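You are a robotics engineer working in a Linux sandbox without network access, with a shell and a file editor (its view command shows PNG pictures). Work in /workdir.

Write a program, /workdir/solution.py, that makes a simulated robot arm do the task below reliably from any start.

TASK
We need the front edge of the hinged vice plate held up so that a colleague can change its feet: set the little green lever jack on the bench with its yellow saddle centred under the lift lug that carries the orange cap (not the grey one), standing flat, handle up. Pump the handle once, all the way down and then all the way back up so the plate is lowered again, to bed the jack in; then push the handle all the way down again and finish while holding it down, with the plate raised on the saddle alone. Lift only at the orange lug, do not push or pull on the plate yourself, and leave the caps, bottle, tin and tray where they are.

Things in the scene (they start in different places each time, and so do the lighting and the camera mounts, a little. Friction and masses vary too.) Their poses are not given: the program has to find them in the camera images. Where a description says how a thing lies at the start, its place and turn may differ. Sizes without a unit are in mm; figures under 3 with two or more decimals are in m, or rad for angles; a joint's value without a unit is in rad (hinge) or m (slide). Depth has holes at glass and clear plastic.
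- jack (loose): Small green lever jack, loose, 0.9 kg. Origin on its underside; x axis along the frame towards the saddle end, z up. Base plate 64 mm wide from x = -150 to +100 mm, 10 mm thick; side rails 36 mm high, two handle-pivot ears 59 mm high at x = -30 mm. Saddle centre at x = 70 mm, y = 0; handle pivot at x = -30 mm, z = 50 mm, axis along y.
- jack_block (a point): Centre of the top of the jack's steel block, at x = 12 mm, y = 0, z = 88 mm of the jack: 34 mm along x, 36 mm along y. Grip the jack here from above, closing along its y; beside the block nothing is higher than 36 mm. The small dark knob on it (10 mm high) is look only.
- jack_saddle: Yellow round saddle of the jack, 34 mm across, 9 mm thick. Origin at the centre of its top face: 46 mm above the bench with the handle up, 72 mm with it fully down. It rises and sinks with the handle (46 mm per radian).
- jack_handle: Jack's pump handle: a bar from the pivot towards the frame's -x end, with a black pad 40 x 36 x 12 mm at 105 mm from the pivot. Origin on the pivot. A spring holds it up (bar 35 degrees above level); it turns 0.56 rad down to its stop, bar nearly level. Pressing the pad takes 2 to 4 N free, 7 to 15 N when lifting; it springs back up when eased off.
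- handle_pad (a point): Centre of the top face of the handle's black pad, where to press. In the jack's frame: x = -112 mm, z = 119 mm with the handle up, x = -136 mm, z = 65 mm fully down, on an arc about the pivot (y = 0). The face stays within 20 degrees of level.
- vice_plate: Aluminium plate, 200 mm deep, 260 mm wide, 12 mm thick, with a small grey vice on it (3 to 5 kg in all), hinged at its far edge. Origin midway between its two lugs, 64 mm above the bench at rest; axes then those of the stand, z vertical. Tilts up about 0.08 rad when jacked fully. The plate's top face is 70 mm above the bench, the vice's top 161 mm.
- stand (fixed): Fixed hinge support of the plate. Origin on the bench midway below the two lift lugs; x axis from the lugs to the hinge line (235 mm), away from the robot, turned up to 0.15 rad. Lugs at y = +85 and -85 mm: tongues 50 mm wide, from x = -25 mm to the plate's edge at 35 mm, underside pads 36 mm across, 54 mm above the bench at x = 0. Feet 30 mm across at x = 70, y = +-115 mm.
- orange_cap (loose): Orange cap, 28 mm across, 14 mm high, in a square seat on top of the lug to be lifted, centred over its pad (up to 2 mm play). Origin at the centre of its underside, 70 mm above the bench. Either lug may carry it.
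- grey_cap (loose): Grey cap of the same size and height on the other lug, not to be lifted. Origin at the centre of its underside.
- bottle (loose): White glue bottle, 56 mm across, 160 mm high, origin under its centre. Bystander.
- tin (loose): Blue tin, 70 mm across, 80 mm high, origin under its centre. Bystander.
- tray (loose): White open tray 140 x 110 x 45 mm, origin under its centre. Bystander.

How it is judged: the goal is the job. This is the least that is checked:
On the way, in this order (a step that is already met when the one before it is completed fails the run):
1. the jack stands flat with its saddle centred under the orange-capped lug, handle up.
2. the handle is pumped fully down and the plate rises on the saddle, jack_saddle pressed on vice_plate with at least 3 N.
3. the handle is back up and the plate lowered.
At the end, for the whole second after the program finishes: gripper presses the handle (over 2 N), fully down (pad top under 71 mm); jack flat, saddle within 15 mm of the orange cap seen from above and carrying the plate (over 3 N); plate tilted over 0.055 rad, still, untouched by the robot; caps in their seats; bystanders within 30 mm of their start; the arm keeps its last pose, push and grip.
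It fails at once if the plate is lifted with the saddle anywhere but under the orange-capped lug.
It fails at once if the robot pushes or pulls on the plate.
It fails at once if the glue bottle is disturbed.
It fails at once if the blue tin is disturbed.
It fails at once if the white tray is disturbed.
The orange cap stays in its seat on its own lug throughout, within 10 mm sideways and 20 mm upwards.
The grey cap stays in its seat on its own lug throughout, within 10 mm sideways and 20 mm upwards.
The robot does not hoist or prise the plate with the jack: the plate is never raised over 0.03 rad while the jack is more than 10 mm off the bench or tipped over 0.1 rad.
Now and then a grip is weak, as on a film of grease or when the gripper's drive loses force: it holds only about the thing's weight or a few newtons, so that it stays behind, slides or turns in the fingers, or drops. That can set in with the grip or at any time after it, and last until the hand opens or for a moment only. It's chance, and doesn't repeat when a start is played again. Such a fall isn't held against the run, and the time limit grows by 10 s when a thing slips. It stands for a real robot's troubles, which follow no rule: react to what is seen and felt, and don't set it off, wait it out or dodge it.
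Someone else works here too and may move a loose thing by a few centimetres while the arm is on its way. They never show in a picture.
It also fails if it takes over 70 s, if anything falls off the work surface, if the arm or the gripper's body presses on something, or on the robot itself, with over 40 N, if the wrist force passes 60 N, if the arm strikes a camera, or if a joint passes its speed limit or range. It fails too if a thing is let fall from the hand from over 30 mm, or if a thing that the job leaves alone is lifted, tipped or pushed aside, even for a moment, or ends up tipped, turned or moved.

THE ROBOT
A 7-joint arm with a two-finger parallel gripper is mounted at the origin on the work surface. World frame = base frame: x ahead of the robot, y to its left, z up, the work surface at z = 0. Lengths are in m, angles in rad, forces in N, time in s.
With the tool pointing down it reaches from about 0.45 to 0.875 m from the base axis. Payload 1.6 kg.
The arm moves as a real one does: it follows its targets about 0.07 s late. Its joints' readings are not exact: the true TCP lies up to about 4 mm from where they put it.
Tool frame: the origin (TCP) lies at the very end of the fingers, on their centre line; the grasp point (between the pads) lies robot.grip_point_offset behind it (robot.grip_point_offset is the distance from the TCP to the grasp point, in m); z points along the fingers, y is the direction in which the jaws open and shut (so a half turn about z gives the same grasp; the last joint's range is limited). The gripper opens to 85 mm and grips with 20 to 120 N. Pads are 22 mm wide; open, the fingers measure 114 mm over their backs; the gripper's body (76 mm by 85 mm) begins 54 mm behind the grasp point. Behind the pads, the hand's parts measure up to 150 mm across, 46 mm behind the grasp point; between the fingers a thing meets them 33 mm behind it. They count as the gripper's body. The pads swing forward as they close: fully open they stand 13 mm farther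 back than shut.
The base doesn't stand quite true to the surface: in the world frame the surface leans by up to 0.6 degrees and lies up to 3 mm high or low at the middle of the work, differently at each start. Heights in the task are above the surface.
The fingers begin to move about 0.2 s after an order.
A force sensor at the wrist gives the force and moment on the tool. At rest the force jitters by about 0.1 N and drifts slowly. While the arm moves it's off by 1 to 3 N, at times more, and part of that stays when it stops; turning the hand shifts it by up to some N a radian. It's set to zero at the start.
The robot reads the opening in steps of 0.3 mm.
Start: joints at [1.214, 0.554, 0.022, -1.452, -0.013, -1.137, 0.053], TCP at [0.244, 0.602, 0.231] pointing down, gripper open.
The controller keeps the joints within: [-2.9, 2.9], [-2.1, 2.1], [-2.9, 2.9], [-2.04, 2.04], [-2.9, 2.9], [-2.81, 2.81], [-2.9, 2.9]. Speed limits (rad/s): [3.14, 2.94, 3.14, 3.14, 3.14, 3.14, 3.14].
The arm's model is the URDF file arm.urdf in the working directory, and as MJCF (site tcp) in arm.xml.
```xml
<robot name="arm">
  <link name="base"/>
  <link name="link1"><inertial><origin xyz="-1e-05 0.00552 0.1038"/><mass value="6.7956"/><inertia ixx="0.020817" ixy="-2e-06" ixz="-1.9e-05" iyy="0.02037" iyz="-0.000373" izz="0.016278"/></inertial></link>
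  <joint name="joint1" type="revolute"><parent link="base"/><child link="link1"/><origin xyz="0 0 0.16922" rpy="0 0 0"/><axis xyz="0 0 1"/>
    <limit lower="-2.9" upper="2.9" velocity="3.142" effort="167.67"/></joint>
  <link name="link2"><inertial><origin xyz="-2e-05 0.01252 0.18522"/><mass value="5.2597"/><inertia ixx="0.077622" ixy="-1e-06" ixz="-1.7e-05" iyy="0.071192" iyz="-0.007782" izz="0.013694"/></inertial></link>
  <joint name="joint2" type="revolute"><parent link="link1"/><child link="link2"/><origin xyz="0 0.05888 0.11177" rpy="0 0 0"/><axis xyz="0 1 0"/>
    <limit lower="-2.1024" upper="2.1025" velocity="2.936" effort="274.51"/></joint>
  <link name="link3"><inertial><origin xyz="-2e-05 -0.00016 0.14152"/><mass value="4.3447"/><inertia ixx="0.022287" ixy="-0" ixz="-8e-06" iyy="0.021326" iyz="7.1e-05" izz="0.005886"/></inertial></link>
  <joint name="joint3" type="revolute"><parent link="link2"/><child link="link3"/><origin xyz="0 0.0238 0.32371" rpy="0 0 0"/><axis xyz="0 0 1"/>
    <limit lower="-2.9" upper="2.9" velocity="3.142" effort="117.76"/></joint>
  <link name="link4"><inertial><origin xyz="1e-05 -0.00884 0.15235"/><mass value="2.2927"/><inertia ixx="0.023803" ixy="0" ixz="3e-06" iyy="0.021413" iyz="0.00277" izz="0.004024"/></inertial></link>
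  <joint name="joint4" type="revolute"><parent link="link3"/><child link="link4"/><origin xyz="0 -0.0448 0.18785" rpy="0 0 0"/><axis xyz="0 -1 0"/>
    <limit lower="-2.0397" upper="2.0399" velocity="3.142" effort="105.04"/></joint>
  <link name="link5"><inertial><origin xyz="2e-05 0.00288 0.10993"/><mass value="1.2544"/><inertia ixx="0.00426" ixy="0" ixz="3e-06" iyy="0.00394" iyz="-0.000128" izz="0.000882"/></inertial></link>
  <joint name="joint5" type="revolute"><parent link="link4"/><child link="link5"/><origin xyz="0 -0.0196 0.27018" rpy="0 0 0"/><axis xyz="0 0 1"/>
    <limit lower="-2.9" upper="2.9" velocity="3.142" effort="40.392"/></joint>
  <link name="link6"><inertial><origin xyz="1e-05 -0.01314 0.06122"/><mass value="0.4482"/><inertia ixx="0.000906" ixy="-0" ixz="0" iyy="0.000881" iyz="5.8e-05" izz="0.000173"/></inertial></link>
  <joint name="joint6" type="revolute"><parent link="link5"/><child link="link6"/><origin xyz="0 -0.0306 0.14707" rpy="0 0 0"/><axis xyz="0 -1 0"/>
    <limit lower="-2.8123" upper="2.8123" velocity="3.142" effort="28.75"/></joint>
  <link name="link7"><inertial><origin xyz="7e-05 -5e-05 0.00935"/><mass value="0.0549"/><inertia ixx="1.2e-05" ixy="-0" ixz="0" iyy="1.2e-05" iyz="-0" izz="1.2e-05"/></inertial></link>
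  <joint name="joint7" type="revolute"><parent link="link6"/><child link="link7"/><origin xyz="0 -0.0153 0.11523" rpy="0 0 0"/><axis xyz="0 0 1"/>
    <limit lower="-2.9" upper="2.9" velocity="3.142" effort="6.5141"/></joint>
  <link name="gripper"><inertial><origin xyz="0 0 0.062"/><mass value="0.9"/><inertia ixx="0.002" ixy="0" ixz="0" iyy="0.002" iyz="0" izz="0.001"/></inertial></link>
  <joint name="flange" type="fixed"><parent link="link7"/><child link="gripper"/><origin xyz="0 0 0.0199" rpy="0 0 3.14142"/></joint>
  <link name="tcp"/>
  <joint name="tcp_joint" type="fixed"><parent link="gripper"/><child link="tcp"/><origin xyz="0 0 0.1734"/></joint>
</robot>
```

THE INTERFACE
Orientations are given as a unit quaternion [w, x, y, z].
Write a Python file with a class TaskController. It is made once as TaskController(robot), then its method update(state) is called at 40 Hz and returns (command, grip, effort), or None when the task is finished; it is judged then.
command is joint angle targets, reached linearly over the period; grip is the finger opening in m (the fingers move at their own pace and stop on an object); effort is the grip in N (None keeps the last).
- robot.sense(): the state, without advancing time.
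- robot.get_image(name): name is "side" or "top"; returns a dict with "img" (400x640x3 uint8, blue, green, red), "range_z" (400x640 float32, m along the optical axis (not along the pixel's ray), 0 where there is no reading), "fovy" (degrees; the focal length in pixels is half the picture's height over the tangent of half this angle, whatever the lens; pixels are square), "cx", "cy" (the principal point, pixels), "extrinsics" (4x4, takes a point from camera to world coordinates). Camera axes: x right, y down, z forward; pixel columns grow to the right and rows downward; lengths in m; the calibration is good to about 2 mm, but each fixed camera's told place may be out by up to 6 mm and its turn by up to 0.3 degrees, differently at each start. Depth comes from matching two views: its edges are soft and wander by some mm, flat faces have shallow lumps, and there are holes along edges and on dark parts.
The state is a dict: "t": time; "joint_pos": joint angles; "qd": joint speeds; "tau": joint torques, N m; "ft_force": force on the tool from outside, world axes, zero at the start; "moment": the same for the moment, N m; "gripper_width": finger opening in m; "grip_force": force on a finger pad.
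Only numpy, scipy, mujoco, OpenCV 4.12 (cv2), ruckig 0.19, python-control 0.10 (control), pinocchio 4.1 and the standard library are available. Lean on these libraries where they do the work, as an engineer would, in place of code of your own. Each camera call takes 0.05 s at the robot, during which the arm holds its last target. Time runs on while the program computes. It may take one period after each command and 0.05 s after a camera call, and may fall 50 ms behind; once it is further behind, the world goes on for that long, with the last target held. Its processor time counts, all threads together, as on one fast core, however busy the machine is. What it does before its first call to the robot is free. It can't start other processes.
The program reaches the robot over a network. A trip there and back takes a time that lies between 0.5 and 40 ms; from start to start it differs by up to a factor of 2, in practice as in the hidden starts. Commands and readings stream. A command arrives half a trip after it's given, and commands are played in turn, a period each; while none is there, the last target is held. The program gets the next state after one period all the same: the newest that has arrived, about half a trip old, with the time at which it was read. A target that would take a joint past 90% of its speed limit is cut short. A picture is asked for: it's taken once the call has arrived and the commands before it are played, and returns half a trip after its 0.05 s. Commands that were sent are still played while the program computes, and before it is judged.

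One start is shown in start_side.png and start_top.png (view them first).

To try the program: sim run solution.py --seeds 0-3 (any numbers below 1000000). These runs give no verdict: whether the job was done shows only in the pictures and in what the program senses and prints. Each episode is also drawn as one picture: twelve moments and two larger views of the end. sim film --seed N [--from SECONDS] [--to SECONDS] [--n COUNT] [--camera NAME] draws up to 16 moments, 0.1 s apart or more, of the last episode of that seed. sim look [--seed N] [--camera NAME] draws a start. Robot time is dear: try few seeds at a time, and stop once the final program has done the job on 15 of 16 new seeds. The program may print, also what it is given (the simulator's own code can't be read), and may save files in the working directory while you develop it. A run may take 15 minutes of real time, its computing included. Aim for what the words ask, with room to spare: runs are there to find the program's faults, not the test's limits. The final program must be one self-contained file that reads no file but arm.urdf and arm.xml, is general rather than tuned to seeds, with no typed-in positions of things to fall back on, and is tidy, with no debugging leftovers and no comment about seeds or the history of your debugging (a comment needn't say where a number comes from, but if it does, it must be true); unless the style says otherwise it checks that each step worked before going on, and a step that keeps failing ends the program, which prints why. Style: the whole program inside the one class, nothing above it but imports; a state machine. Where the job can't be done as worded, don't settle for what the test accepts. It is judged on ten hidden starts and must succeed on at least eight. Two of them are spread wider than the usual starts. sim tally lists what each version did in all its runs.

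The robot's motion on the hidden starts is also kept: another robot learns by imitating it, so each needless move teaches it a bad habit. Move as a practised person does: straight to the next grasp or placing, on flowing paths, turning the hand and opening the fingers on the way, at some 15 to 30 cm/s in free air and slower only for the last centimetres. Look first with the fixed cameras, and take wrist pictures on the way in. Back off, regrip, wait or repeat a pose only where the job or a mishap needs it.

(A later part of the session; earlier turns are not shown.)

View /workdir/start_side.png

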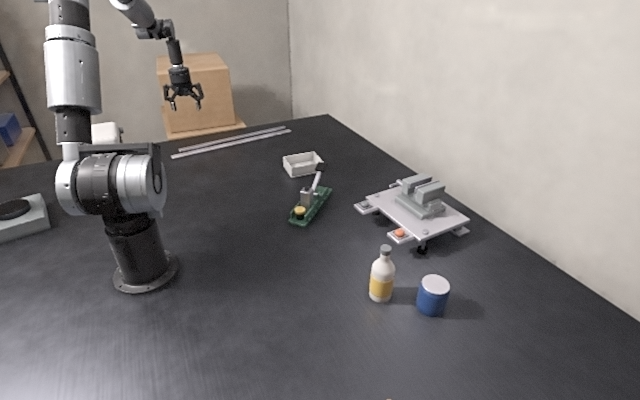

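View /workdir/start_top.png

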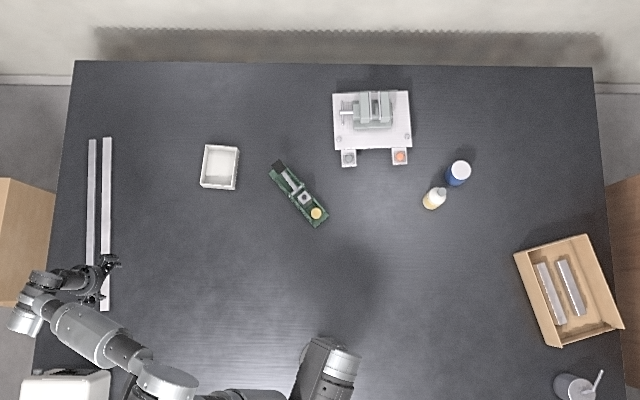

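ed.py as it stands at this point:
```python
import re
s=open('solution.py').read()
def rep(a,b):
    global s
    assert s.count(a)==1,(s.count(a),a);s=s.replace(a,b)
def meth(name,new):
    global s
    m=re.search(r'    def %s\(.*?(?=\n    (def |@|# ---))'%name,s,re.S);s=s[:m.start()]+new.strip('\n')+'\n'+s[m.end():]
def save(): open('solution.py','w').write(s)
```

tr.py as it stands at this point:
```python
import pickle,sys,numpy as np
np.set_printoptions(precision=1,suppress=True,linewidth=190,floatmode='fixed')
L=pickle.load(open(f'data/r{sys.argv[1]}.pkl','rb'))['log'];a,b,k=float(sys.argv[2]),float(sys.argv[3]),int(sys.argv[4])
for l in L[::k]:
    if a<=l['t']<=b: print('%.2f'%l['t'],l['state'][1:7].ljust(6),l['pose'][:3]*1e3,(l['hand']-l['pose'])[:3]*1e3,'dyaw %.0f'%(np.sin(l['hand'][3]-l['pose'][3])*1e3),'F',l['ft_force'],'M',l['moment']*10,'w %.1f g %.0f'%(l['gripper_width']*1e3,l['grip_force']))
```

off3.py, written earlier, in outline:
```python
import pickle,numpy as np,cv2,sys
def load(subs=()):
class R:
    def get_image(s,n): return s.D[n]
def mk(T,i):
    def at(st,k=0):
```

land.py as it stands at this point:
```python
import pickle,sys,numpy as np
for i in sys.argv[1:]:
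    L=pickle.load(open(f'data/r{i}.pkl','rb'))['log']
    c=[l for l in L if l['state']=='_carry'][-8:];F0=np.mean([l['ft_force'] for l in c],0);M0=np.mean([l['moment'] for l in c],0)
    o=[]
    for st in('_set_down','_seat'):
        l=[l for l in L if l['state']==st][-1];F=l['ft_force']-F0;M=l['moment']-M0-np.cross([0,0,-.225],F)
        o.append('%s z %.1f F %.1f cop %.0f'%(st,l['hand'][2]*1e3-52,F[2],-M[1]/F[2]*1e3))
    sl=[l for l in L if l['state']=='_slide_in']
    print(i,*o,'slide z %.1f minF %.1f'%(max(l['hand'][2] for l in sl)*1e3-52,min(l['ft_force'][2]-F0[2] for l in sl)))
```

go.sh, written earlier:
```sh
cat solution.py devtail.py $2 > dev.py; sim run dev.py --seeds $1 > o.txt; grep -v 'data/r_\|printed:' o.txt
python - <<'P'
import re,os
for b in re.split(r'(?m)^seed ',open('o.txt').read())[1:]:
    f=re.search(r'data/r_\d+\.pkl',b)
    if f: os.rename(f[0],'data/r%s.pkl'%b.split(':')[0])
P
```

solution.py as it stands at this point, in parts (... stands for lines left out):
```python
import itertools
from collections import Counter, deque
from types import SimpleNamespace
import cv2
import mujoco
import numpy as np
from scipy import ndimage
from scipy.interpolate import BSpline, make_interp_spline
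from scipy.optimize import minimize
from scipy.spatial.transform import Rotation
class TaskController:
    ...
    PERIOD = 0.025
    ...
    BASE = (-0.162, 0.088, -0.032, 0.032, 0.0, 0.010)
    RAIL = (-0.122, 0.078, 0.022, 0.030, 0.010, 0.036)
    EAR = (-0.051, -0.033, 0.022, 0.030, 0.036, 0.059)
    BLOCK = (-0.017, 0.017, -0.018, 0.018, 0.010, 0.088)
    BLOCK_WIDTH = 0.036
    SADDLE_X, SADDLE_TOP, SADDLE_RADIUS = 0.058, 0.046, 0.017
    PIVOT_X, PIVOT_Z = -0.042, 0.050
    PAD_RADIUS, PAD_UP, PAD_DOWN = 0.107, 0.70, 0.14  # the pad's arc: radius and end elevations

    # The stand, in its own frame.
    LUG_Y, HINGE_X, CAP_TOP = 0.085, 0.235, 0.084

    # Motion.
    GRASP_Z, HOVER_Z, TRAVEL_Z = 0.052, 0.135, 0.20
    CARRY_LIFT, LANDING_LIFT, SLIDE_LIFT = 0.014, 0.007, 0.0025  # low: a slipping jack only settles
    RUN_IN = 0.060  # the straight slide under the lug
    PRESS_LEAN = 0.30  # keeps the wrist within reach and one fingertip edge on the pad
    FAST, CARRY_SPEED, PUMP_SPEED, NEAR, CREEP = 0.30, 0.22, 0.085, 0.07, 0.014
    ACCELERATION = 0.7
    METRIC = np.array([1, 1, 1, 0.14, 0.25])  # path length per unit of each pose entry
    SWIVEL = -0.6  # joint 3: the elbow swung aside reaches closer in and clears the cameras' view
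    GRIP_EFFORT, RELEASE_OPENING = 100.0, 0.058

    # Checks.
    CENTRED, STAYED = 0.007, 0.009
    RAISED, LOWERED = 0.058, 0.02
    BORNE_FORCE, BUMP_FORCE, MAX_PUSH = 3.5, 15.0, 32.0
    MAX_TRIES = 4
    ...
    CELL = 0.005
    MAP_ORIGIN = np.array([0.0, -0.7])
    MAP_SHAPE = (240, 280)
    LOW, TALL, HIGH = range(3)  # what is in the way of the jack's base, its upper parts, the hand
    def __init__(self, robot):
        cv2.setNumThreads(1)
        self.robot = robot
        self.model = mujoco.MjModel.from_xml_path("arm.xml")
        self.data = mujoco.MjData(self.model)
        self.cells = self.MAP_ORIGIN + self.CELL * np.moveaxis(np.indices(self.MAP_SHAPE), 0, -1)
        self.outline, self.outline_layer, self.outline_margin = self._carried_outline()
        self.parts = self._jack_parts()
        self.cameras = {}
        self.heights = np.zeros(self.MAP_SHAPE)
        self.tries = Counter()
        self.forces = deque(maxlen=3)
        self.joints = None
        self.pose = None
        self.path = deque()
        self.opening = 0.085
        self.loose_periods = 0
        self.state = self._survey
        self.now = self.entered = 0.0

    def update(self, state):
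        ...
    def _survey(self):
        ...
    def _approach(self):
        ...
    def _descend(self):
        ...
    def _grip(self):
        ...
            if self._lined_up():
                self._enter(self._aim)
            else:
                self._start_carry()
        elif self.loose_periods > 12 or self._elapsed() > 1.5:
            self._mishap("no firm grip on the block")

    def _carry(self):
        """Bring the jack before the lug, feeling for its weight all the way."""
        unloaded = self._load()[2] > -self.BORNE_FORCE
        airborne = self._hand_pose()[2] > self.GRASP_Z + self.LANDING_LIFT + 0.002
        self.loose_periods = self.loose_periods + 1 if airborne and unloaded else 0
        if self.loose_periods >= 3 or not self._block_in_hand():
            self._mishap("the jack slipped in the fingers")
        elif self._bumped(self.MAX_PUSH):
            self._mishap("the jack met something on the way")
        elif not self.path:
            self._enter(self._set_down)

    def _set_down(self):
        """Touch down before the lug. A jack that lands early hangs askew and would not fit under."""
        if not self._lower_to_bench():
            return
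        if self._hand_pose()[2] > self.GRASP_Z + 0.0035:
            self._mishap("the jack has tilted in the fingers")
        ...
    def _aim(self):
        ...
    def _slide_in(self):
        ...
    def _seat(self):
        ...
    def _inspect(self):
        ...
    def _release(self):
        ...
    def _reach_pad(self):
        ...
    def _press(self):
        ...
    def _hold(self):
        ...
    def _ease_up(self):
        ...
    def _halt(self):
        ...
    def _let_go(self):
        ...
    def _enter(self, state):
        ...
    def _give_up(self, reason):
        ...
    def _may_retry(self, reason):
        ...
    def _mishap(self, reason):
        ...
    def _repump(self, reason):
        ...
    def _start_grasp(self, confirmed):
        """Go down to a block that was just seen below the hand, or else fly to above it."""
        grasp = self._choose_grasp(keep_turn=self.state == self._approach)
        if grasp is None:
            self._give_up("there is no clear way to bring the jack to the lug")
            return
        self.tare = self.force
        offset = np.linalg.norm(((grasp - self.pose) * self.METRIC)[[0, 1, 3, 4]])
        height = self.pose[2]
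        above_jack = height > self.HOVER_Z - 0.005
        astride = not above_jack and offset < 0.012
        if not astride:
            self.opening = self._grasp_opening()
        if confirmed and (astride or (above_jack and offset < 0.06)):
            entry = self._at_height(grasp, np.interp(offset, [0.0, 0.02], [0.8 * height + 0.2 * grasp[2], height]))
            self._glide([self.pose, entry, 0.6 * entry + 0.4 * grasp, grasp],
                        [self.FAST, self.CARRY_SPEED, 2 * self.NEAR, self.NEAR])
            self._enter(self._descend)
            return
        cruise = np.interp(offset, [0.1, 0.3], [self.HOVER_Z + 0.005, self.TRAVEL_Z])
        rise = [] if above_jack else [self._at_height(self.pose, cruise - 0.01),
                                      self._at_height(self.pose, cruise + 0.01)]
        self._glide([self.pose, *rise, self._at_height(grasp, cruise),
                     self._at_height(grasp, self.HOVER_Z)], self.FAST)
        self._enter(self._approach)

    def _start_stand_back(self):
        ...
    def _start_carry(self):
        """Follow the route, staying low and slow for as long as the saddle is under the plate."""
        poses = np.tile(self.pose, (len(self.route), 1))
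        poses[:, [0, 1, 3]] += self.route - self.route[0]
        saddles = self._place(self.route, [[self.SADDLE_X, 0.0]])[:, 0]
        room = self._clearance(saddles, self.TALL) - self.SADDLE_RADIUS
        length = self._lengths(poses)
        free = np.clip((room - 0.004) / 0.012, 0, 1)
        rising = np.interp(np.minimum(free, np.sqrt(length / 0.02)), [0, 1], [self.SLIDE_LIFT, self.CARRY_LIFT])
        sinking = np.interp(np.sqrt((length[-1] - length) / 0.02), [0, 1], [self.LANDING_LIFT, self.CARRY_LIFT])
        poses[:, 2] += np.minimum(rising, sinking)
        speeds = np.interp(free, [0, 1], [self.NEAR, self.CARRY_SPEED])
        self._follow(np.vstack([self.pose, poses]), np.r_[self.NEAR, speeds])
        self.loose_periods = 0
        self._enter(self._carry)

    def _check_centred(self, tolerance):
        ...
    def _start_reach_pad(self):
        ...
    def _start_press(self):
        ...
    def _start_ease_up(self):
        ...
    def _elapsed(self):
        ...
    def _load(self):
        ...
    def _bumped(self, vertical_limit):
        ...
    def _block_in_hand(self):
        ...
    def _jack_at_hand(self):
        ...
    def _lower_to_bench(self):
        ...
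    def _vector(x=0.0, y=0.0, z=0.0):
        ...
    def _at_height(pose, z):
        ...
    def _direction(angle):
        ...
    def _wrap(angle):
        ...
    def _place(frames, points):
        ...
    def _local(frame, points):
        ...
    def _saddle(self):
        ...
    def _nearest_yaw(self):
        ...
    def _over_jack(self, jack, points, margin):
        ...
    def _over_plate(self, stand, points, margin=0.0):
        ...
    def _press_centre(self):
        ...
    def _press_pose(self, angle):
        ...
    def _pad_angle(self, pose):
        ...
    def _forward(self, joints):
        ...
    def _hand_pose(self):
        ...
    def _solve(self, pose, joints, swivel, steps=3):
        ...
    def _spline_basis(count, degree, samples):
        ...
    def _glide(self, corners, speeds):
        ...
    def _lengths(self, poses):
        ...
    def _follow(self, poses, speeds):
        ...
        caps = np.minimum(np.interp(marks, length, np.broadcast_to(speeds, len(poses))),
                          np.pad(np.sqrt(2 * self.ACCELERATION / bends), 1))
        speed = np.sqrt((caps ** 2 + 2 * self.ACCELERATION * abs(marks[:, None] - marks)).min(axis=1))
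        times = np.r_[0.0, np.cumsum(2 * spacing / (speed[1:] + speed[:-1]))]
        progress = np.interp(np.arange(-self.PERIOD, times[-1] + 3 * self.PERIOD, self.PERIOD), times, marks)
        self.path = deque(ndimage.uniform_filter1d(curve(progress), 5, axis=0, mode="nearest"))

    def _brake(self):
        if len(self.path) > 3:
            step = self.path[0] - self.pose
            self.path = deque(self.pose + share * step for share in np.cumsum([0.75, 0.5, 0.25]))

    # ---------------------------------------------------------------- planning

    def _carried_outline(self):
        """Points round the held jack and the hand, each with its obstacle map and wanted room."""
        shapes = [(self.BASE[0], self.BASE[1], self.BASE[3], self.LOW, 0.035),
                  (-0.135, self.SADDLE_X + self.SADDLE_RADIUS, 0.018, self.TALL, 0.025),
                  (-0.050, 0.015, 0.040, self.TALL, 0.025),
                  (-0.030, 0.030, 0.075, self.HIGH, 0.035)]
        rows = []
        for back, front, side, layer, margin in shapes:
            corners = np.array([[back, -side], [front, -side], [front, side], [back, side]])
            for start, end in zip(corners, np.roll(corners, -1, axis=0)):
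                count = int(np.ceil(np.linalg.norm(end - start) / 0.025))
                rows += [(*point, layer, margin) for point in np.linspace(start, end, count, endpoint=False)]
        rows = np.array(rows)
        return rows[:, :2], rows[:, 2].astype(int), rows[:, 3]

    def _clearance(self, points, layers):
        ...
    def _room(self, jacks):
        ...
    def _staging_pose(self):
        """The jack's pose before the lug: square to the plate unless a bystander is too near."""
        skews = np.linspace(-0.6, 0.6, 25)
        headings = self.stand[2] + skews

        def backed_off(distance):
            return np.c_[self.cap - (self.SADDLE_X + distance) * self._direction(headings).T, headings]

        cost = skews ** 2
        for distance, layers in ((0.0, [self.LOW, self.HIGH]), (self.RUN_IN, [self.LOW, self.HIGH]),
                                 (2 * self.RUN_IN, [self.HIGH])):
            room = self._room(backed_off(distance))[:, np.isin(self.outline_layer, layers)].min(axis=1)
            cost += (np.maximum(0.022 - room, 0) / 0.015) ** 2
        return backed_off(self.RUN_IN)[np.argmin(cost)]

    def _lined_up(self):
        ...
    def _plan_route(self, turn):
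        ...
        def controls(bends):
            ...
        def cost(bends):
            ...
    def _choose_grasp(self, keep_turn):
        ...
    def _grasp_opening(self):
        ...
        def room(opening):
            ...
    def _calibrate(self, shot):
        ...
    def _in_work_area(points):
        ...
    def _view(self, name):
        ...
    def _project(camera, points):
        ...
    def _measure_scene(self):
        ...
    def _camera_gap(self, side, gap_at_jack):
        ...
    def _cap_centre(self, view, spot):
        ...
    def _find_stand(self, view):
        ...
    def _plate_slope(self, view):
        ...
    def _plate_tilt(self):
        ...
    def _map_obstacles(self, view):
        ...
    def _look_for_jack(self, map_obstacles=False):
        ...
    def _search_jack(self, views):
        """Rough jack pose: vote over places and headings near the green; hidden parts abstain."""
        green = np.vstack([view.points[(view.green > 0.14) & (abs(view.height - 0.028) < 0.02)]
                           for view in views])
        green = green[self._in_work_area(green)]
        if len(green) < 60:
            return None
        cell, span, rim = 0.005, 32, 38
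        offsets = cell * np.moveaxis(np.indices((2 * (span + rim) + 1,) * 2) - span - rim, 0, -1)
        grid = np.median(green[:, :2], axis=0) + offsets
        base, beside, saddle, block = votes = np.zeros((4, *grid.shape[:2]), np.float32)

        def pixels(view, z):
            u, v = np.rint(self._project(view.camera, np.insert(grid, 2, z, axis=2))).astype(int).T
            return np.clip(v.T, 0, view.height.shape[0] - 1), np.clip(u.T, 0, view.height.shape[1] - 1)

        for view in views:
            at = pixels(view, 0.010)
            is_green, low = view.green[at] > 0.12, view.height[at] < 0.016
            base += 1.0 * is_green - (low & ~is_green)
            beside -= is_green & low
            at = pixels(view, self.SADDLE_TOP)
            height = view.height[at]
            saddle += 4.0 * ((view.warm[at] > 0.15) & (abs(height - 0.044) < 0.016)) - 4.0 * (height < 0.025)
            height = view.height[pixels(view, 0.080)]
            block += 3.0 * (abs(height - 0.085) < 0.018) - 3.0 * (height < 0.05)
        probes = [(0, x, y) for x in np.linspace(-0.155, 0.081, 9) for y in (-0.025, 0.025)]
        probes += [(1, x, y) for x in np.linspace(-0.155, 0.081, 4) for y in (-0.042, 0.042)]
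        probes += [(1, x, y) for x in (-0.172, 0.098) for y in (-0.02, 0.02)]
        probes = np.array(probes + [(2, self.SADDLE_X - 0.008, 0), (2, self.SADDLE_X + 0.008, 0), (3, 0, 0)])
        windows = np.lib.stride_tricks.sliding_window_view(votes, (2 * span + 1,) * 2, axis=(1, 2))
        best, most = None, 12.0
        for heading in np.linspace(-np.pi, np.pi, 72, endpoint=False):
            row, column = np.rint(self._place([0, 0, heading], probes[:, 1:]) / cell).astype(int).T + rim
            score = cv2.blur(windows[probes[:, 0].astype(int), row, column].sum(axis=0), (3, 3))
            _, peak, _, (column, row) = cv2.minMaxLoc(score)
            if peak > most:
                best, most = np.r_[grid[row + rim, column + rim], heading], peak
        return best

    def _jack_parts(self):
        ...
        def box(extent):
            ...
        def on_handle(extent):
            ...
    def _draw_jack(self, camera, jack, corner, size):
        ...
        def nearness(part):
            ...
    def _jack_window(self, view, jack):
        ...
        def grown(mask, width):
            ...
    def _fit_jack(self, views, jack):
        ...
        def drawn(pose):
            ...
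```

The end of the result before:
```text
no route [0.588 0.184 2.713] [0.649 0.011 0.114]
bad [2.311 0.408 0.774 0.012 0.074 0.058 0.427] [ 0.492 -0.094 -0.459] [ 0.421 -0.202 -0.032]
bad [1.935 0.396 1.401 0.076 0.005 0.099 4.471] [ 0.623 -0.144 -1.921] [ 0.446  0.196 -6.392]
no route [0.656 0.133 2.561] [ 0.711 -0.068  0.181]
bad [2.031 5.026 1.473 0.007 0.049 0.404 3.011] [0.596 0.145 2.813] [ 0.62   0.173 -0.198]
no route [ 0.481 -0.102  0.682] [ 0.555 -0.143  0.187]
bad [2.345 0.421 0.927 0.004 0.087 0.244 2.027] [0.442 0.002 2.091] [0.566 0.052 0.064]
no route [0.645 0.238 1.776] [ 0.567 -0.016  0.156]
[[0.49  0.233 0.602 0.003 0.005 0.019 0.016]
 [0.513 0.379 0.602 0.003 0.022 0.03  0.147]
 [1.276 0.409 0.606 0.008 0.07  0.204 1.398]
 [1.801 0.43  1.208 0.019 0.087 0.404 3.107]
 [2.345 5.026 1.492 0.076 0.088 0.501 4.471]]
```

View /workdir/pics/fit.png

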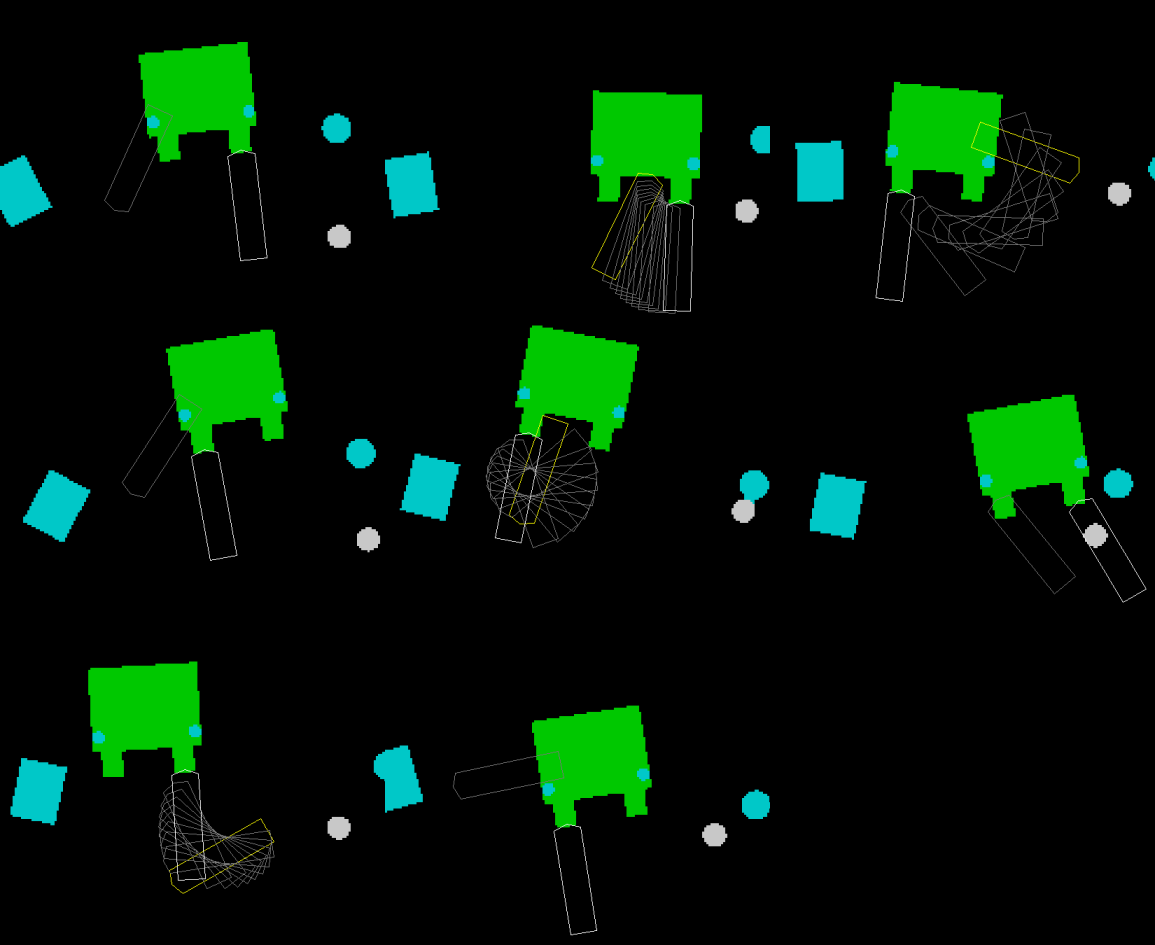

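```bash
cd /workdir; cat > e5.py <<'E'
from ed import *
rep("np.linspace(-0.6, 0.6, 25)","np.linspace(-0.9, 0.9, 37)")
rep("                  (-0.135, self.SADDLE_X","                  (self.BASE[0], self.BASE[1], 0.010, self.LOW, 0.020),\n                  (-0.135, self.SADDLE_X")
rep('''        self._glide([self.pose, *rise,''','''        if not above_jack and offset < 0.1:
            cruise += 0.01
        self._glide([self.pose, *rise,''') if 0 else None
save()
E
python e5.py; OMP_NUM_THREADS=1 python stress.py 0 | cut -c1-120
mk(){ cat > inj.py <<E

_B2=TaskController
class TaskController(_B2):
    ph=0
    def update(s,st):
        o=super().update(st)
        if o is None: return o
        if s.ph==0 and s.state.__name__=='$1' and s._elapsed()>=$2: s.ph=1;s.t0=s.now;print('inject',s.now)
        if s.ph==1 and (o[1]>.04 or s.now-s.t0>$3): s.ph=2
        return (o[0],.038,o[2]) if s.ph==1 else o
E
}
mk _carry 0.7 9; bash go.sh 10 inj.py; mk _aim 0 9; bash go.sh 11 inj.py; mk _carry 0.3 0.15; bash go.sh 13 inj.py
```

```text
bad [2.311 0.408 0.774 0.015 0.074 0.058 0.427] [ 0.492 -0.094 -0.459] [ 0.421 -0.202 -0.032]
bad [1.945 0.396 1.401 0.083 0.005 0.099 4.471] [ 0.623 -0.144 -1.921] [ 0.446  0.196 -6.392]
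bad [2.031 5.026 1.473 0.009 0.049 0.404 3.011] [0.596 0.145 2.813] [ 0.62   0.173 -0.198]
bad [1.992 0.222 0.689 0.018 0.043 0.001 1.396] [ 0.481 -0.102  0.682] [ 0.482 -0.149 -0.713]
bad [2.345 0.421 0.927 0.004 0.087 0.244 2.027] [0.442 0.002 2.091] [0.566 0.052 0.064]
no route [0.645 0.238 1.776] [ 0.567 -0.016  0.156]
[[0.49  0.222 0.602 0.004 0.005 0.001 0.016]
 [0.514 0.376 0.602 0.004 0.022 0.029 0.15 ]
 [1.275 0.409 0.606 0.009 0.07  0.2   1.416]
 [1.822 0.43  1.208 0.023 0.087 0.404 3.105]
 [2.345 5.026 1.492 0.111 0.088 0.501 4.471]]
seed 10: ran (17.87 s, 0.05 s of it while the program computed)
  peaks (forces smoothed over 0.04 s; joint_speed as a share of its limit): {'wrist_N': 26.64, 'joint_speed': 0.37}
    2.86 look _approach True jack-hand [-1.3  0.2  0.1] cap-saddle [  21.9 -281.2]
    inject 5.0583
    5.4 s: the jack slipped in the fingers; trying again.
    5.81 look _let_go True jack-hand [ -2.8  -0.  -62.7] cap-saddle [  63.8 -143.9]
    8.81 look _aim True jack-hand [ 0.2  1.2 -5. ] cap-saddle [59.4 -8.1]
    10.18 look _inspect True jack-hand [  0.5  -0.2 -20.3] cap-saddle [-0.1  2.2]
    11.86 look _reach_pad True jack-hand [124.  -16.4   1.1] cap-saddle [0.4 0.9]
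    13.81 tilt 0.088 F 26.3 lift 11.6 stop None
    14.99 tilt 0.004 F 0.2 lift 11.6 stop 0.121
    16.49 tilt 0.083 F 24.6 lift 12.4 stop 0.121
    Done: the jack is bedded in and holds the plate up at the orange lug.
seed 10 drawn, picture: /workdir/pics/film_32_10.png
1 run
seed 11: ran (22.62 s)
  peaks (forces smoothed over 0.04 s; joint_speed as a share of its limit): {'wrist_N': 23.48, 'joint_speed': 0.45}
    3.43 look _approach False jack-hand [-0. -0.  0.] cap-saddle [222.9  66.6]
    3.4 s: the jack is not seen standing on the bench; trying again.
    4.29 look _approach True jack-hand [-0.8  0.2  6.9] cap-saddle [223.4  66.7]
    inject 8.7083
    8.73 look _aim True jack-hand [-5.5 -1.3 19.8] cap-saddle [65.  -7.1]
    9.87 look _inspect True jack-hand [-70.9   4.5   7.7] cap-saddle [65.4 -5. ]
    9.9 s: the saddle is not centred under the lug; trying again.
    10.18 look _let_go True jack-hand [-70.3   4.5   7.8] cap-saddle [64.9 -5. ]
    11.60 look _approach True jack-hand [-1.1  0.6  3.5] cap-saddle [66.  -5.8]
    13.11 look _aim True jack-hand [ 0.4 -2.7  2.9] cap-saddle [65.6 -3.3]
    14.53 look _inspect True jack-hand [-0.6 -2.8 -4.1] cap-saddle [1.  0.6]
    16.21 look _reach_pad True jack-hand [124.5 -17.1  -2.2] cap-saddle [0.7 0.8]
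    18.55 tilt 0.076 F 23.4 lift 9.8 stop None
    19.72 tilt -0.000 F 0.4 lift 9.8 stop 0.071
    21.24 tilt 0.078 F 22.6 lift 10.2 stop 0.071
    Done: the jack is bedded in and holds the plate up at the orange lug.
seed 11 drawn, picture: /workdir/pics/film_33_11.png
1 run
seed 13: ran (18.04 s)
  peaks (forces smoothed over 0.04 s; joint_speed as a share of its limit): {'wrist_N': 39.85, 'joint_speed': 0.26}; upsets: ['jack was moved 32 mm at 1.8 s']
    2.61 look _approach True jack-hand [-17.  -26.3 -12. ] cap-saddle [ 160.6 -266.9]
    inject 4.625
    5.0 s: the jack slipped in the fingers; trying again.
    5.40 look _let_go True jack-hand [ 3.7  0.4 72.2] cap-saddle [ 115.6 -184.4]
    7.6 s: the jack slipped in the fingers; trying again.
    8.09 look _let_go True jack-hand [ 0.5 -3.6  1.5] cap-saddle [59.3 -1.2]
    8.93 look _aim True jack-hand [ 0.  -1.4 -5.7] cap-saddle [59.3  0.5]
    10.27 look _inspect True jack-hand [ 2.7 -1.3  0.4] cap-saddle [-2.7 -0.5]
    11.93 look _reach_pad True jack-hand [124.5 -13.7 -19.4] cap-saddle [-0.6  3.3]
    13.95 tilt 0.084 F 24.5 lift 11.2 stop None
    15.12 tilt -0.003 F 0.9 lift 11.2 stop 0.111
    16.67 tilt 0.080 F 25.2 lift 12.5 stop 0.111
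    Done: the jack is bedded in and holds the plate up at the orange lug.
seed 13 drawn, picture: /workdir/pics/film_34_13.png
1 run
```

```bash
cd /workdir; python tr.py 13 4.8 5.5 2;echo; python tr.py 13 5.9 8.0 3; cat > off4.py <<'E'
from off3 import *
T=load([("        return jack if seen @ seen","        print('   fit %.0f %.3f'%(seen@seen,misfit@misfit/(seen@seen)),end='')\n        return jack if seen @ seen"),("        return best\n\n    def _jack_parts","        print('   vote %.0f'%most,end='')\n        return best\n\n    def _jack_parts")])
ims=[]
for i in map(int,sys.argv[1:]):
    print(i,end='');c,at=mk(T,i)
    for st in('_approach','_aim','_inspect','_reach_pad'):
        at(st);print(' |',end='');j=c.jack.copy()
        if not c._look_for_jack():
            V=[c._view('top'),c._view('side')];print(c._search_jack(V)*1e3,j*1e3)
            for v in V:
                w=c._jack_window(v,j);d=c._draw_jack(w.camera,j,w.corner,w.size)
                f=lambda a:cv2.resize((np.dstack([(w.weights.sum(2)==0)*.5,a])*255).clip(0,255).astype('u1'),(300,260),interpolation=0);ims+=[f(w.seen),f(d)]
    print()
if ims: cv2.imwrite('pics/fit.png',np.hstack(ims))
E
python off4.py 0 1 2 3 4 5 6 7 8 9 10 11 13 2>&1 | tail -3;  python off4.py 1 2 4 5 6 7 8 9 10 11 13
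```

```text
4.83 carry  [485.2  21.8  66.0] [-5.5 19.2  0.7] dyaw 108 F [-0.7  0.1 -7.7] M [ 2.5 -1.2 -0.0] w 35.0 g 100
4.88 carry  [487.6  13.9  66.0] [-5.4 18.8  0.8] dyaw 108 F [-0.7  0.5  1.2] M [ 0.3  0.1 -0.1] w 37.6 g 0
4.92 carry  [490.1   5.9  66.0] [-5.0 18.2  1.1] dyaw 108 F [-0.8  3.2  2.2] M [ 7.9  1.9 -0.4] w 37.9 g 2
4.97 halt   [491.6   0.9  66.0] [-4.4 15.4  1.2] dyaw 89 F [-2.0 -0.7  0.9] M [-0.4  0.6 -0.1] w 37.9 g 0
5.03 halt   [491.9  -0.0  66.0] [-1.6  8.3  1.5] dyaw 49 F [ 1.0  2.9 19.8] M [8.3 0.3 2.8] w 35.3 g 56
5.08 let_go [491.9  -0.0  66.0] [0.6 2.0 1.9] dyaw 14 F [ 1.7 -1.2 -1.3] M [ 1.0 -0.1 -0.3] w 34.1 g 98
5.12 let_go [491.9  -0.0  66.0] [ 0.8 -1.3  1.9] dyaw 1 F [0.9 0.9 6.6] M [ 6.5  2.7 -0.2] w 34.1 g 99
5.17 let_go [491.9  -0.0  66.0] [ 0.7 -1.6  1.8] dyaw -2 F [0.6 0.4 8.3] M [3.0 2.2 0.8] w 34.1 g 100
5.22 let_go [491.9  -0.0  66.0] [ 0.7 -1.6  1.8] dyaw -2 F [0.7 0.5 9.0] M [3.9 2.0 1.1] w 34.1 g 100
5.28 let_go [491.9  -0.0  66.0] [ 0.4 -1.5  1.6] dyaw -3 F [-1.7  0.9 -0.9] M [-0.0  1.5 -0.1] w 37.6 g 0
5.33 let_go [491.9  -0.0  66.0] [ 0.4 -1.1  1.4] dyaw -3 F [-0.5  0.4  0.0] M [-0.1  0.6 -0.1] w 44.8 g 0
5.38 let_go [491.9  -0.0  66.0] [ 0.4 -0.9  1.2] dyaw -2 F [0.1 0.3 0.0] M [-0.0  0.2 -0.1] w 52.3 g 0

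5.97 descen [495.6   0.4  52.2] [0.0 1.4 4.7] dyaw 3 F [0.6 0.9 0.9] M [ 0.0 -0.1 -0.1] w 58.1 g 0
6.04 grip   [495.6   0.4  52.0] [-0.2  1.4  0.2] dyaw 4 F [0.7 0.5 0.1] M [-0.0  0.0  0.0] w 58.1 g 0
6.12 grip   [495.6   0.4  52.0] [-0.5  1.3 -1.6] dyaw 3 F [ 0.4  0.6 -0.4] M [ 0.1  0.0 -0.1] w 58.1 g 0
6.19 grip   [495.6   0.4  52.0] [-0.4  0.7 -1.3] dyaw 2 F [0.3 0.6 0.2] M [-0.0  0.0 -0.1] w 58.1 g 0
6.27 grip   [495.6   0.4  52.0] [-0.2  0.4 -0.8] dyaw 2 F [0.5 0.7 0.2] M [-0.0  0.0 -0.0] w 50.9 g 0
6.34 grip   [495.6   0.4  52.0] [-0.0  0.3 -0.4] dyaw 1 F [0.4 0.6 0.1] M [ 0.0 -0.0 -0.1] w 39.9 g 0
6.42 carry  [495.6   0.4  52.3] [-0.0  0.2 -0.2] dyaw 0 F [-0.1  1.1 -3.8] M [ 1.5  1.8 -0.3] w 35.0 g 99
6.49 carry  [495.7   0.0  54.3] [-0.1  0.6 -2.2] dyaw 3 F [ 0.5  1.2 -2.3] M [ 2.4  1.9 -0.2] w 35.0 g 99
6.57 carry  [496.3  -2.4  58.7] [-0.8  3.1 -6.2] dyaw 15 F [ 1.1  0.5 -5.9] M [ 1.7  1.5 -0.3] w 35.0 g 99
6.64 carry  [497.8  -8.2  63.2] [-2.9  7.7 -8.1] dyaw 47 F [ 0.1  1.2 -6.8] M [1.6 0.3 0.4] w 34.7 g 90
6.72 carry  [499.8 -16.3  65.7] [-4.3 12.0 -5.6] dyaw 72 F [-1.3  0.7 -4.6] M [ 3.2  2.1 -0.0] w 35.0 g 61
6.79 carry  [502.4 -26.3  66.0] [-4.2 15.0 -1.4] dyaw 92 F [ 2.3  1.4 -7.8] M [ 2.0 -2.3  0.2] w 34.1 g 107
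6.87 carry  [505.2 -37.7  66.0] [-4.0 17.1  0.4] dyaw 107 F [-0.2  0.7 -8.8] M [ 1.8 -1.6 -0.1] w 34.1 g 107
6.94 carry  [508.0 -49.3  66.0] [-4.2 17.8  0.7] dyaw 112 F [-1.7  2.2 -9.9] M [ 1.8 -1.6 -0.1] w 34.1 g 107
7.02 carry  [510.9 -60.9  66.0] [-4.3 17.4  0.4] dyaw 112 F [ 1.9 -1.3 -9.4] M [ 1.2 -2.0 -0.2] w 34.1 g 107
7.09 carry  [513.6 -72.5  66.0] [-4.3 17.0  0.2] dyaw 111 F [  0.2  -0.0 -10.0] M [ 0.9 -2.2 -0.1] w 34.1 g 107
7.17 carry  [516.5 -84.1  66.0] [-4.4 16.9  0.1] dyaw 111 F [-0.0  2.2 -8.4] M [ 0.9 -2.2 -0.2] w 34.1 g 107
7.24 carry  [519.5 -95.7  66.0] [-4.6 16.8  0.1] dyaw 110 F [-0.3  2.6 -7.4] M [ 0.7 -2.2 -0.2] w 34.1 g 107
7.32 carry  [ 523.0 -107.1   66.0] [-5.3 16.6  0.2] dyaw 109 F [-0.0  0.4 -8.8] M [ 0.6 -2.2 -0.2] w 34.1 g 106
7.39 carry  [ 526.7 -117.3   65.5] [-5.6 15.2  0.7] dyaw 99 F [ 0.6 -0.1 -7.8] M [ 0.4 -2.1 -0.3] w 34.1 g 106
7.47 carry  [ 529.6 -124.8   63.7] [-4.8 11.4  2.5] dyaw 76 F [ 0.3  0.1 -7.3] M [-0.3 -2.5 -0.4] w 34.1 g 106
7.54 carry  [ 531.4 -129.3   61.2] [-3.3  6.0  4.2] dyaw 48 F [ 1.1  0.1 -5.7] M [-0.6 -1.2 -0.4] w 34.1 g 107
7.62 carry  [ 532.2 -131.1   59.4] [-2.4  1.3  4.7] dyaw 23 F [-4.2  5.6 40.6] M [14.6  9.7  0.8] w 34.1 g 113
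7.69 halt   [ 532.3 -131.5   59.0] [-0.4 -1.3  5.1] dyaw 7 F [-5.1  6.3 41.3] M [13.3 13.3  0.1] w 34.1 g 113
7.77 let_go [ 532.3 -131.5   59.0] [ 0.3 -2.2  5.1] dyaw 2 F [-4.8  5.3 38.4] M [11.5 13.5  1.3] w 34.1 g 113
7.84 let_go [ 532.3 -131.5   59.0] [ 0.3 -2.2  5.1] dyaw 2 F [-5.0  4.9 38.1] M [10.6 13.6  1.9] w 34.1 g 113
7.92 let_go [ 532.3 -131.5   59.0] [ 0.3 -2.2  5.0] dyaw 1 F [-5.0  4.9 38.2] M [10.6 13.6  2.1] w 34.1 g 113
7.99 let_go [ 532.3 -131.5   59.0] [ 1.1 -2.4  4.0] dyaw -1 F [1.7 0.3 0.5] M [-0.1 -0.5 -0.3] w 41.0 g 0
    X=[x for x in S if x[1]==st];t=X[k][0];r.D={x[2]:x[3] for x in X if x[0]==t};c.sensed=[l for l in D['log'] if l['t']>=t][:2][-1];return c._hand_pose()
                                   ~^^^
IndexError: list index out of range
1   vote 30   fit 597 0.077   fit 760 0.074 |   vote 33   fit 1143 0.067 |   vote 26   fit 1296 0.092 |   vote 22   fit 1121 0.110 |   vote 22   fit 1007 0.094
2   vote 38   fit 593 0.119   fit 762 0.043 |   vote 30   fit 1158 0.077 |   vote 25   fit 1596 0.071 |   vote 16   fit 1378 0.084 |   vote 16   fit 1127 0.046
4   vote 34   fit 559 0.110   fit 824 0.037 |   vote 30   fit 1229 0.047 |   vote 22   fit 1500 0.066 |   vote 21   fit 1382 0.065 |   vote 22   fit 1182 0.038
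5   vote 38   fit 714 0.091   fit 729 0.087 |   vote 29   fit 997 0.088 |   vote 31   fit 1481 0.088 |   vote 30   fit 1351 0.093 |   vote 26   fit 1203 0.074
6   vote 39   fit 678 0.057   fit 884 0.063 |   vote 34   fit 1414 0.057 |   vote 28   fit 1303 0.055 |   vote 27   fit 1273 0.051 |   vote 27   fit 1110 0.048
7   vote 34   fit 622 0.074   fit 959 0.032 |   vote 28   fit 1441 0.053 |   vote 27   fit 1353 0.061 |   vote 23   fit 1288 0.052 |   vote 21   fit 1063 0.035
8   vote 27   fit 740 0.110   fit 721 0.043 |   vote 32   fit 1258 0.060 |   vote 27   fit 1286 0.069 |   vote 24   fit 1185 0.077 |   vote 25   fit 1090 0.068
9   vote 36   fit 583 0.090   fit 800 0.041 |   vote 41   fit 1197 0.055 |   vote 29   fit 1575 0.065 |   vote 26   fit 1475 0.063 |   vote 26   fit 1252 0.048
10   vote 28   fit 649 0.074   fit 505 0.084 |   vote 25   fit 875 0.078 |   vote 22   fit 1460 0.059 |   vote 22   fit 1520 0.062 |   vote 20   fit 1295 0.050
11   vote 28   fit 589 0.063   fit 398 0.048 |   vote 12   vote 12
Traceback (most recent call last):
  File "/workdir/off4.py", line 9, in <module>
    V=[c._view('top'),c._view('side')];print(c._search_jack(V)*1e3,j*1e3)
                                             ~~~~~~~~~~~~~~~~~^~~~
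TypeError: unsupported operand type(s) for *: 'NoneType' and 'float'
```

```bash
cd /workdir; cat > e6.py <<'E'
from ed import *
rep("best, most = None, 12.0","best, most = None, 4.0")
rep('''            if peak > most:
''','''            if self.jack is not None:  # when little shows, favour the way it faced before
                peak += 1.5 * (np.cos(heading - self.jack[2]) - 1)
            if peak > most:
''')
rep("        self.pose = None\n","        self.pose = None\n        self.jack = None\n")
rep("= 100.0, 0.058","= 65.0, 0.058")
rep("sinking = np.interp(np.sqrt((length[-1] - length) / 0.02), [0, 1], [self.LANDING_LIFT, self.CARRY_LIFT])","sinking = np.interp(length[-1] - length, [0, 0.06], [self.LANDING_LIFT, self.CARRY_LIFT])")
rep("0.014, 0.007, 0.0025","0.012, 0.005, 0.0025")
meth('_carry','''
    def _carry(self):
        """Bring the jack before the lug, feeling for its weight all the way."""
        load = self._load()[2]
        airborne = self._hand_pose()[2] > self.GRASP_Z + self.LANDING_LIFT
        self.loose_periods = self.loose_periods + 1 if airborne and load > -self.BORNE_FORCE else 0
        if self.loose_periods >= 3 or (airborne and load > self.BORNE_FORCE) or not self._block_in_hand():
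            self._mishap("the jack slipped in the fingers")
        elif self._bumped(self.MAX_PUSH):
            self._mishap("the jack met something on the way")
        elif not self.path:
            self._enter(self._set_down)
''')
meth('_brake','''
    def _brake(self):
        """Come to rest over three periods, at the height the hand has now."""
        step = self.path[0] - self.pose if self.path else np.zeros(5)
        height = self._hand_pose()[2]
        self.path = deque(self._at_height(self.pose + ahead * step, z) for ahead, z in
                          zip(np.cumsum([0.75, 0.5, 0.25]), np.linspace(self.pose[2], height, 4)[1:]))
''')
save()
E
python e6.py; python off4.py 11 13; python - <<'E'
from off3 import *
c,at=mk(load(),11);j=c.jack.copy();at('_approach');print(c._look_for_jack(),(c.jack-j)*1e3)
E
bash go.sh 11-16; python land.py 11 12 13 14 15 16
```

```text
11   vote 28   fit 589 0.063   fit 398 0.048 |   vote 4   vote 4False [ 0.0  0.0  0.0]
seed 11: ran (18.01 s)
  peaks (forces smoothed over 0.04 s; joint_speed as a share of its limit): {'wrist_N': 24.05, 'joint_speed': 0.45}
    3.43 look _approach False jack-hand [-0. -0.  0.] cap-saddle [222.9  66.6]
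    3.4 s: the jack is not seen standing on the bench; trying again.
    4.29 look _approach True jack-hand [-0.8  0.2  6.9] cap-saddle [223.4  66.7]
    8.56 look _aim True jack-hand [-5.8 -1.8 14. ] cap-saddle [65.2 -6.2]
    9.99 look _inspect True jack-hand [-6.6 -2.2  7.2] cap-saddle [0.8 0.8]
    11.66 look _reach_pad True jack-hand [121.4 -16.3   3.2] cap-saddle [0.6 0.2]
    13.95 tilt 0.074 F 24.1 lift 10.5 stop None
    15.12 tilt -0.004 F 0.9 lift 10.5 stop 0.078
    16.63 tilt 0.079 F 22.7 lift 11.7 stop 0.078
    Done: the jack is bedded in and holds the plate up at the orange lug.
seed 12: ran (15.22 s, 0.05 s of it while the program computed)
  peaks (forces smoothed over 0.04 s; joint_speed as a share of its limit): {'wrist_N': 28.2, 'joint_speed': 0.61}
    3.08 look _approach True jack-hand [-0.9 -1.9 -9.5] cap-saddle [76.8 50.6]
    6.25 look _aim True jack-hand [-1.   1.   5.2] cap-saddle [60.6 -8.5]
    7.65 look _inspect True jack-hand [ 0.7 -0.5 -6.3] cap-saddle [-1.7  2.1]
    9.32 look _reach_pad True jack-hand [122.7 -16.3   0.5] cap-saddle [0.5 2.1]
    11.25 tilt 0.078 F 27.5 lift 10.4 stop None
    12.41 tilt -0.008 F 0.4 lift 10.4 stop 0.117
    13.83 tilt 0.074 F 24.0 lift 10.4 stop 0.117
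    Done: the jack is bedded in and holds the plate up at the orange lug.
seed 13: ran (15.64 s)
  peaks (forces smoothed over 0.04 s; joint_speed as a share of its limit): {'wrist_N': 23.27, 'joint_speed': 0.26}; upsets: ['jack was moved 32 mm at 1.8 s']
    2.61 look _approach True jack-hand [-17.  -26.3 -12. ] cap-saddle [ 160.6 -266.9]
    6.50 look _aim True jack-hand [-0.8 -1.  -5.8] cap-saddle [60.7 -3.4]
    7.89 look _inspect True jack-hand [ 0.8 -2.3 -9.9] cap-saddle [-1.6  1.5]
    9.56 look _reach_pad True jack-hand [124.4 -14.6  -6.4] cap-saddle [-0.6  3. ]
    11.57 tilt 0.076 F 23.5 lift 10.6 stop None
    12.74 tilt 0.003 F 0.7 lift 10.6 stop 0.111
    14.26 tilt 0.080 F 22.7 lift 10.7 stop 0.111
    Done: the jack is bedded in and holds the plate up at the orange lug.
seed 14: ran (15.44 s, 0.06 s of it while the program computed)
  peaks (forces smoothed over 0.04 s; joint_speed as a share of its limit): {'wrist_N': 24.16, 'joint_speed': 0.49}
    2.88 look _approach True jack-hand [-0.4 -0.7 -9.7] cap-saddle [ 94.8 -26.2]
    6.11 look _aim True jack-hand [-4.8 -3.8 -0.8] cap-saddle [64.3 11. ]
    7.54 look _inspect True jack-hand [-4.3 -5.4 -9.5] cap-saddle [-0.6  2.1]
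    9.22 look _reach_pad True jack-hand [122.7  10.   14.6] cap-saddle [-0.3  0. ]
    11.31 tilt 0.084 F 22.4 lift 9.2 stop None
    12.49 tilt 0.008 F 0.4 lift 9.2 stop 0.105
    14.04 tilt 0.084 F 24.0 lift 10.5 stop 0.105
    Done: the jack is bedded in and holds the plate up at the orange lug.
seed 15: ran (16.01 s, 0.05 s of it while the program computed)
  peaks (forces smoothed over 0.04 s; joint_speed as a share of its limit): {'wrist_N': 25.09, 'joint_speed': 0.38}
    3.35 look _approach True jack-hand [ 0.  -1.4 -1.5] cap-saddle [43.9 40.3]
    6.39 look _aim True jack-hand [-0.8 -1.2  3.4] cap-saddle [60.4 -6.2]
    7.81 look _inspect True jack-hand [ -2.6  -3.1 -19.1] cap-saddle [2.  3.2]
    9.50 look _reach_pad True jack-hand [122.  -22.3  -9.8] cap-saddle [2.8 5.4]
    11.87 tilt 0.081 F 25.7 lift 12.3 stop None
    13.05 tilt 0.003 F 1.4 lift 12.3 stop 0.073
    14.61 tilt 0.071 F 24.7 lift 13.6 stop 0.073
    Done: the jack is bedded in and holds the plate up at the orange lug.
seed 16: ran (16.38 s)
  peaks (forces smoothed over 0.04 s; joint_speed as a share of its limit): {'wrist_N': 28.66, 'joint_speed': 0.44}; upsets: ['jack was moved 20 mm at 1.9 s']
    2.72 look _approach True jack-hand [ 18.8  -6.4 -40.9] cap-saddle [ 101.2 -101.6]
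    7.38 look _aim True jack-hand [-0.3 -8.  55.1] cap-saddle [60.3  3.6]
    8.78 look _inspect True jack-hand [  0.1 -11.4  33.4] cap-saddle [-0.4  4.6]
    10.46 look _reach_pad True jack-hand [124.5 -10.6 -16. ] cap-saddle [0.5 6.4]
    12.29 tilt 0.087 F 27.4 lift 11.4 stop None
    13.47 tilt 0.002 F 0.8 lift 11.4 stop 0.136
    14.98 tilt 0.072 F 27.7 lift 12.1 stop 0.136
    Done: the jack is bedded in and holds the plate up at the orange lug.
seed 11 drawn, picture: /workdir/pics/film_40_11.png
seed 12 drawn, picture: /workdir/pics/film_40_12.png
seed 13 drawn, picture: /workdir/pics/film_40_13.png
seed 14 drawn, picture: /workdir/pics/film_40_14.png
seed 15 drawn, picture: /workdir/pics/film_40_15.png
seed 16 drawn, picture: /workdir/pics/film_40_16.png
6 run
11 _set_down z 0.3 F 15.9 cop -21 _seat z 0.3 F 19.6 cop -18 slide z 3.1 minF -1.0
12 _set_down z 0.4 F 25.6 cop 4 _seat z 0.2 F 32.3 cop -3 slide z 4.0 minF -0.1
13 _set_down z 0.2 F 21.6 cop -25 _seat z 0.1 F 23.2 cop -27 slide z 3.2 minF -1.1
14 _set_down z 2.8 F 17.5 cop 15 _seat z 3.3 F 15.8 cop 18 slide z 6.0 minF -2.1
15 _set_down z 1.6 F 17.5 cop 20 _seat z 1.9 F 15.8 cop 18 slide z 4.5 minF -1.7
16 _set_down z 0.4 F 26.4 cop -30 _seat z 0.3 F 17.5 cop -50 slide z 3.2 minF 1.2
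Traceback (most recent call last):
  File "/workdir/off4.py", line 9, in <module>
    V=[c._view('top'),c._view('side')];print(c._search_jack(V)*1e3,j*1e3)
                                             ~~~~~~~~~~~~~~~~~^~~~
TypeError: unsupported operand type(s) for *: 'NoneType' and 'float'
```

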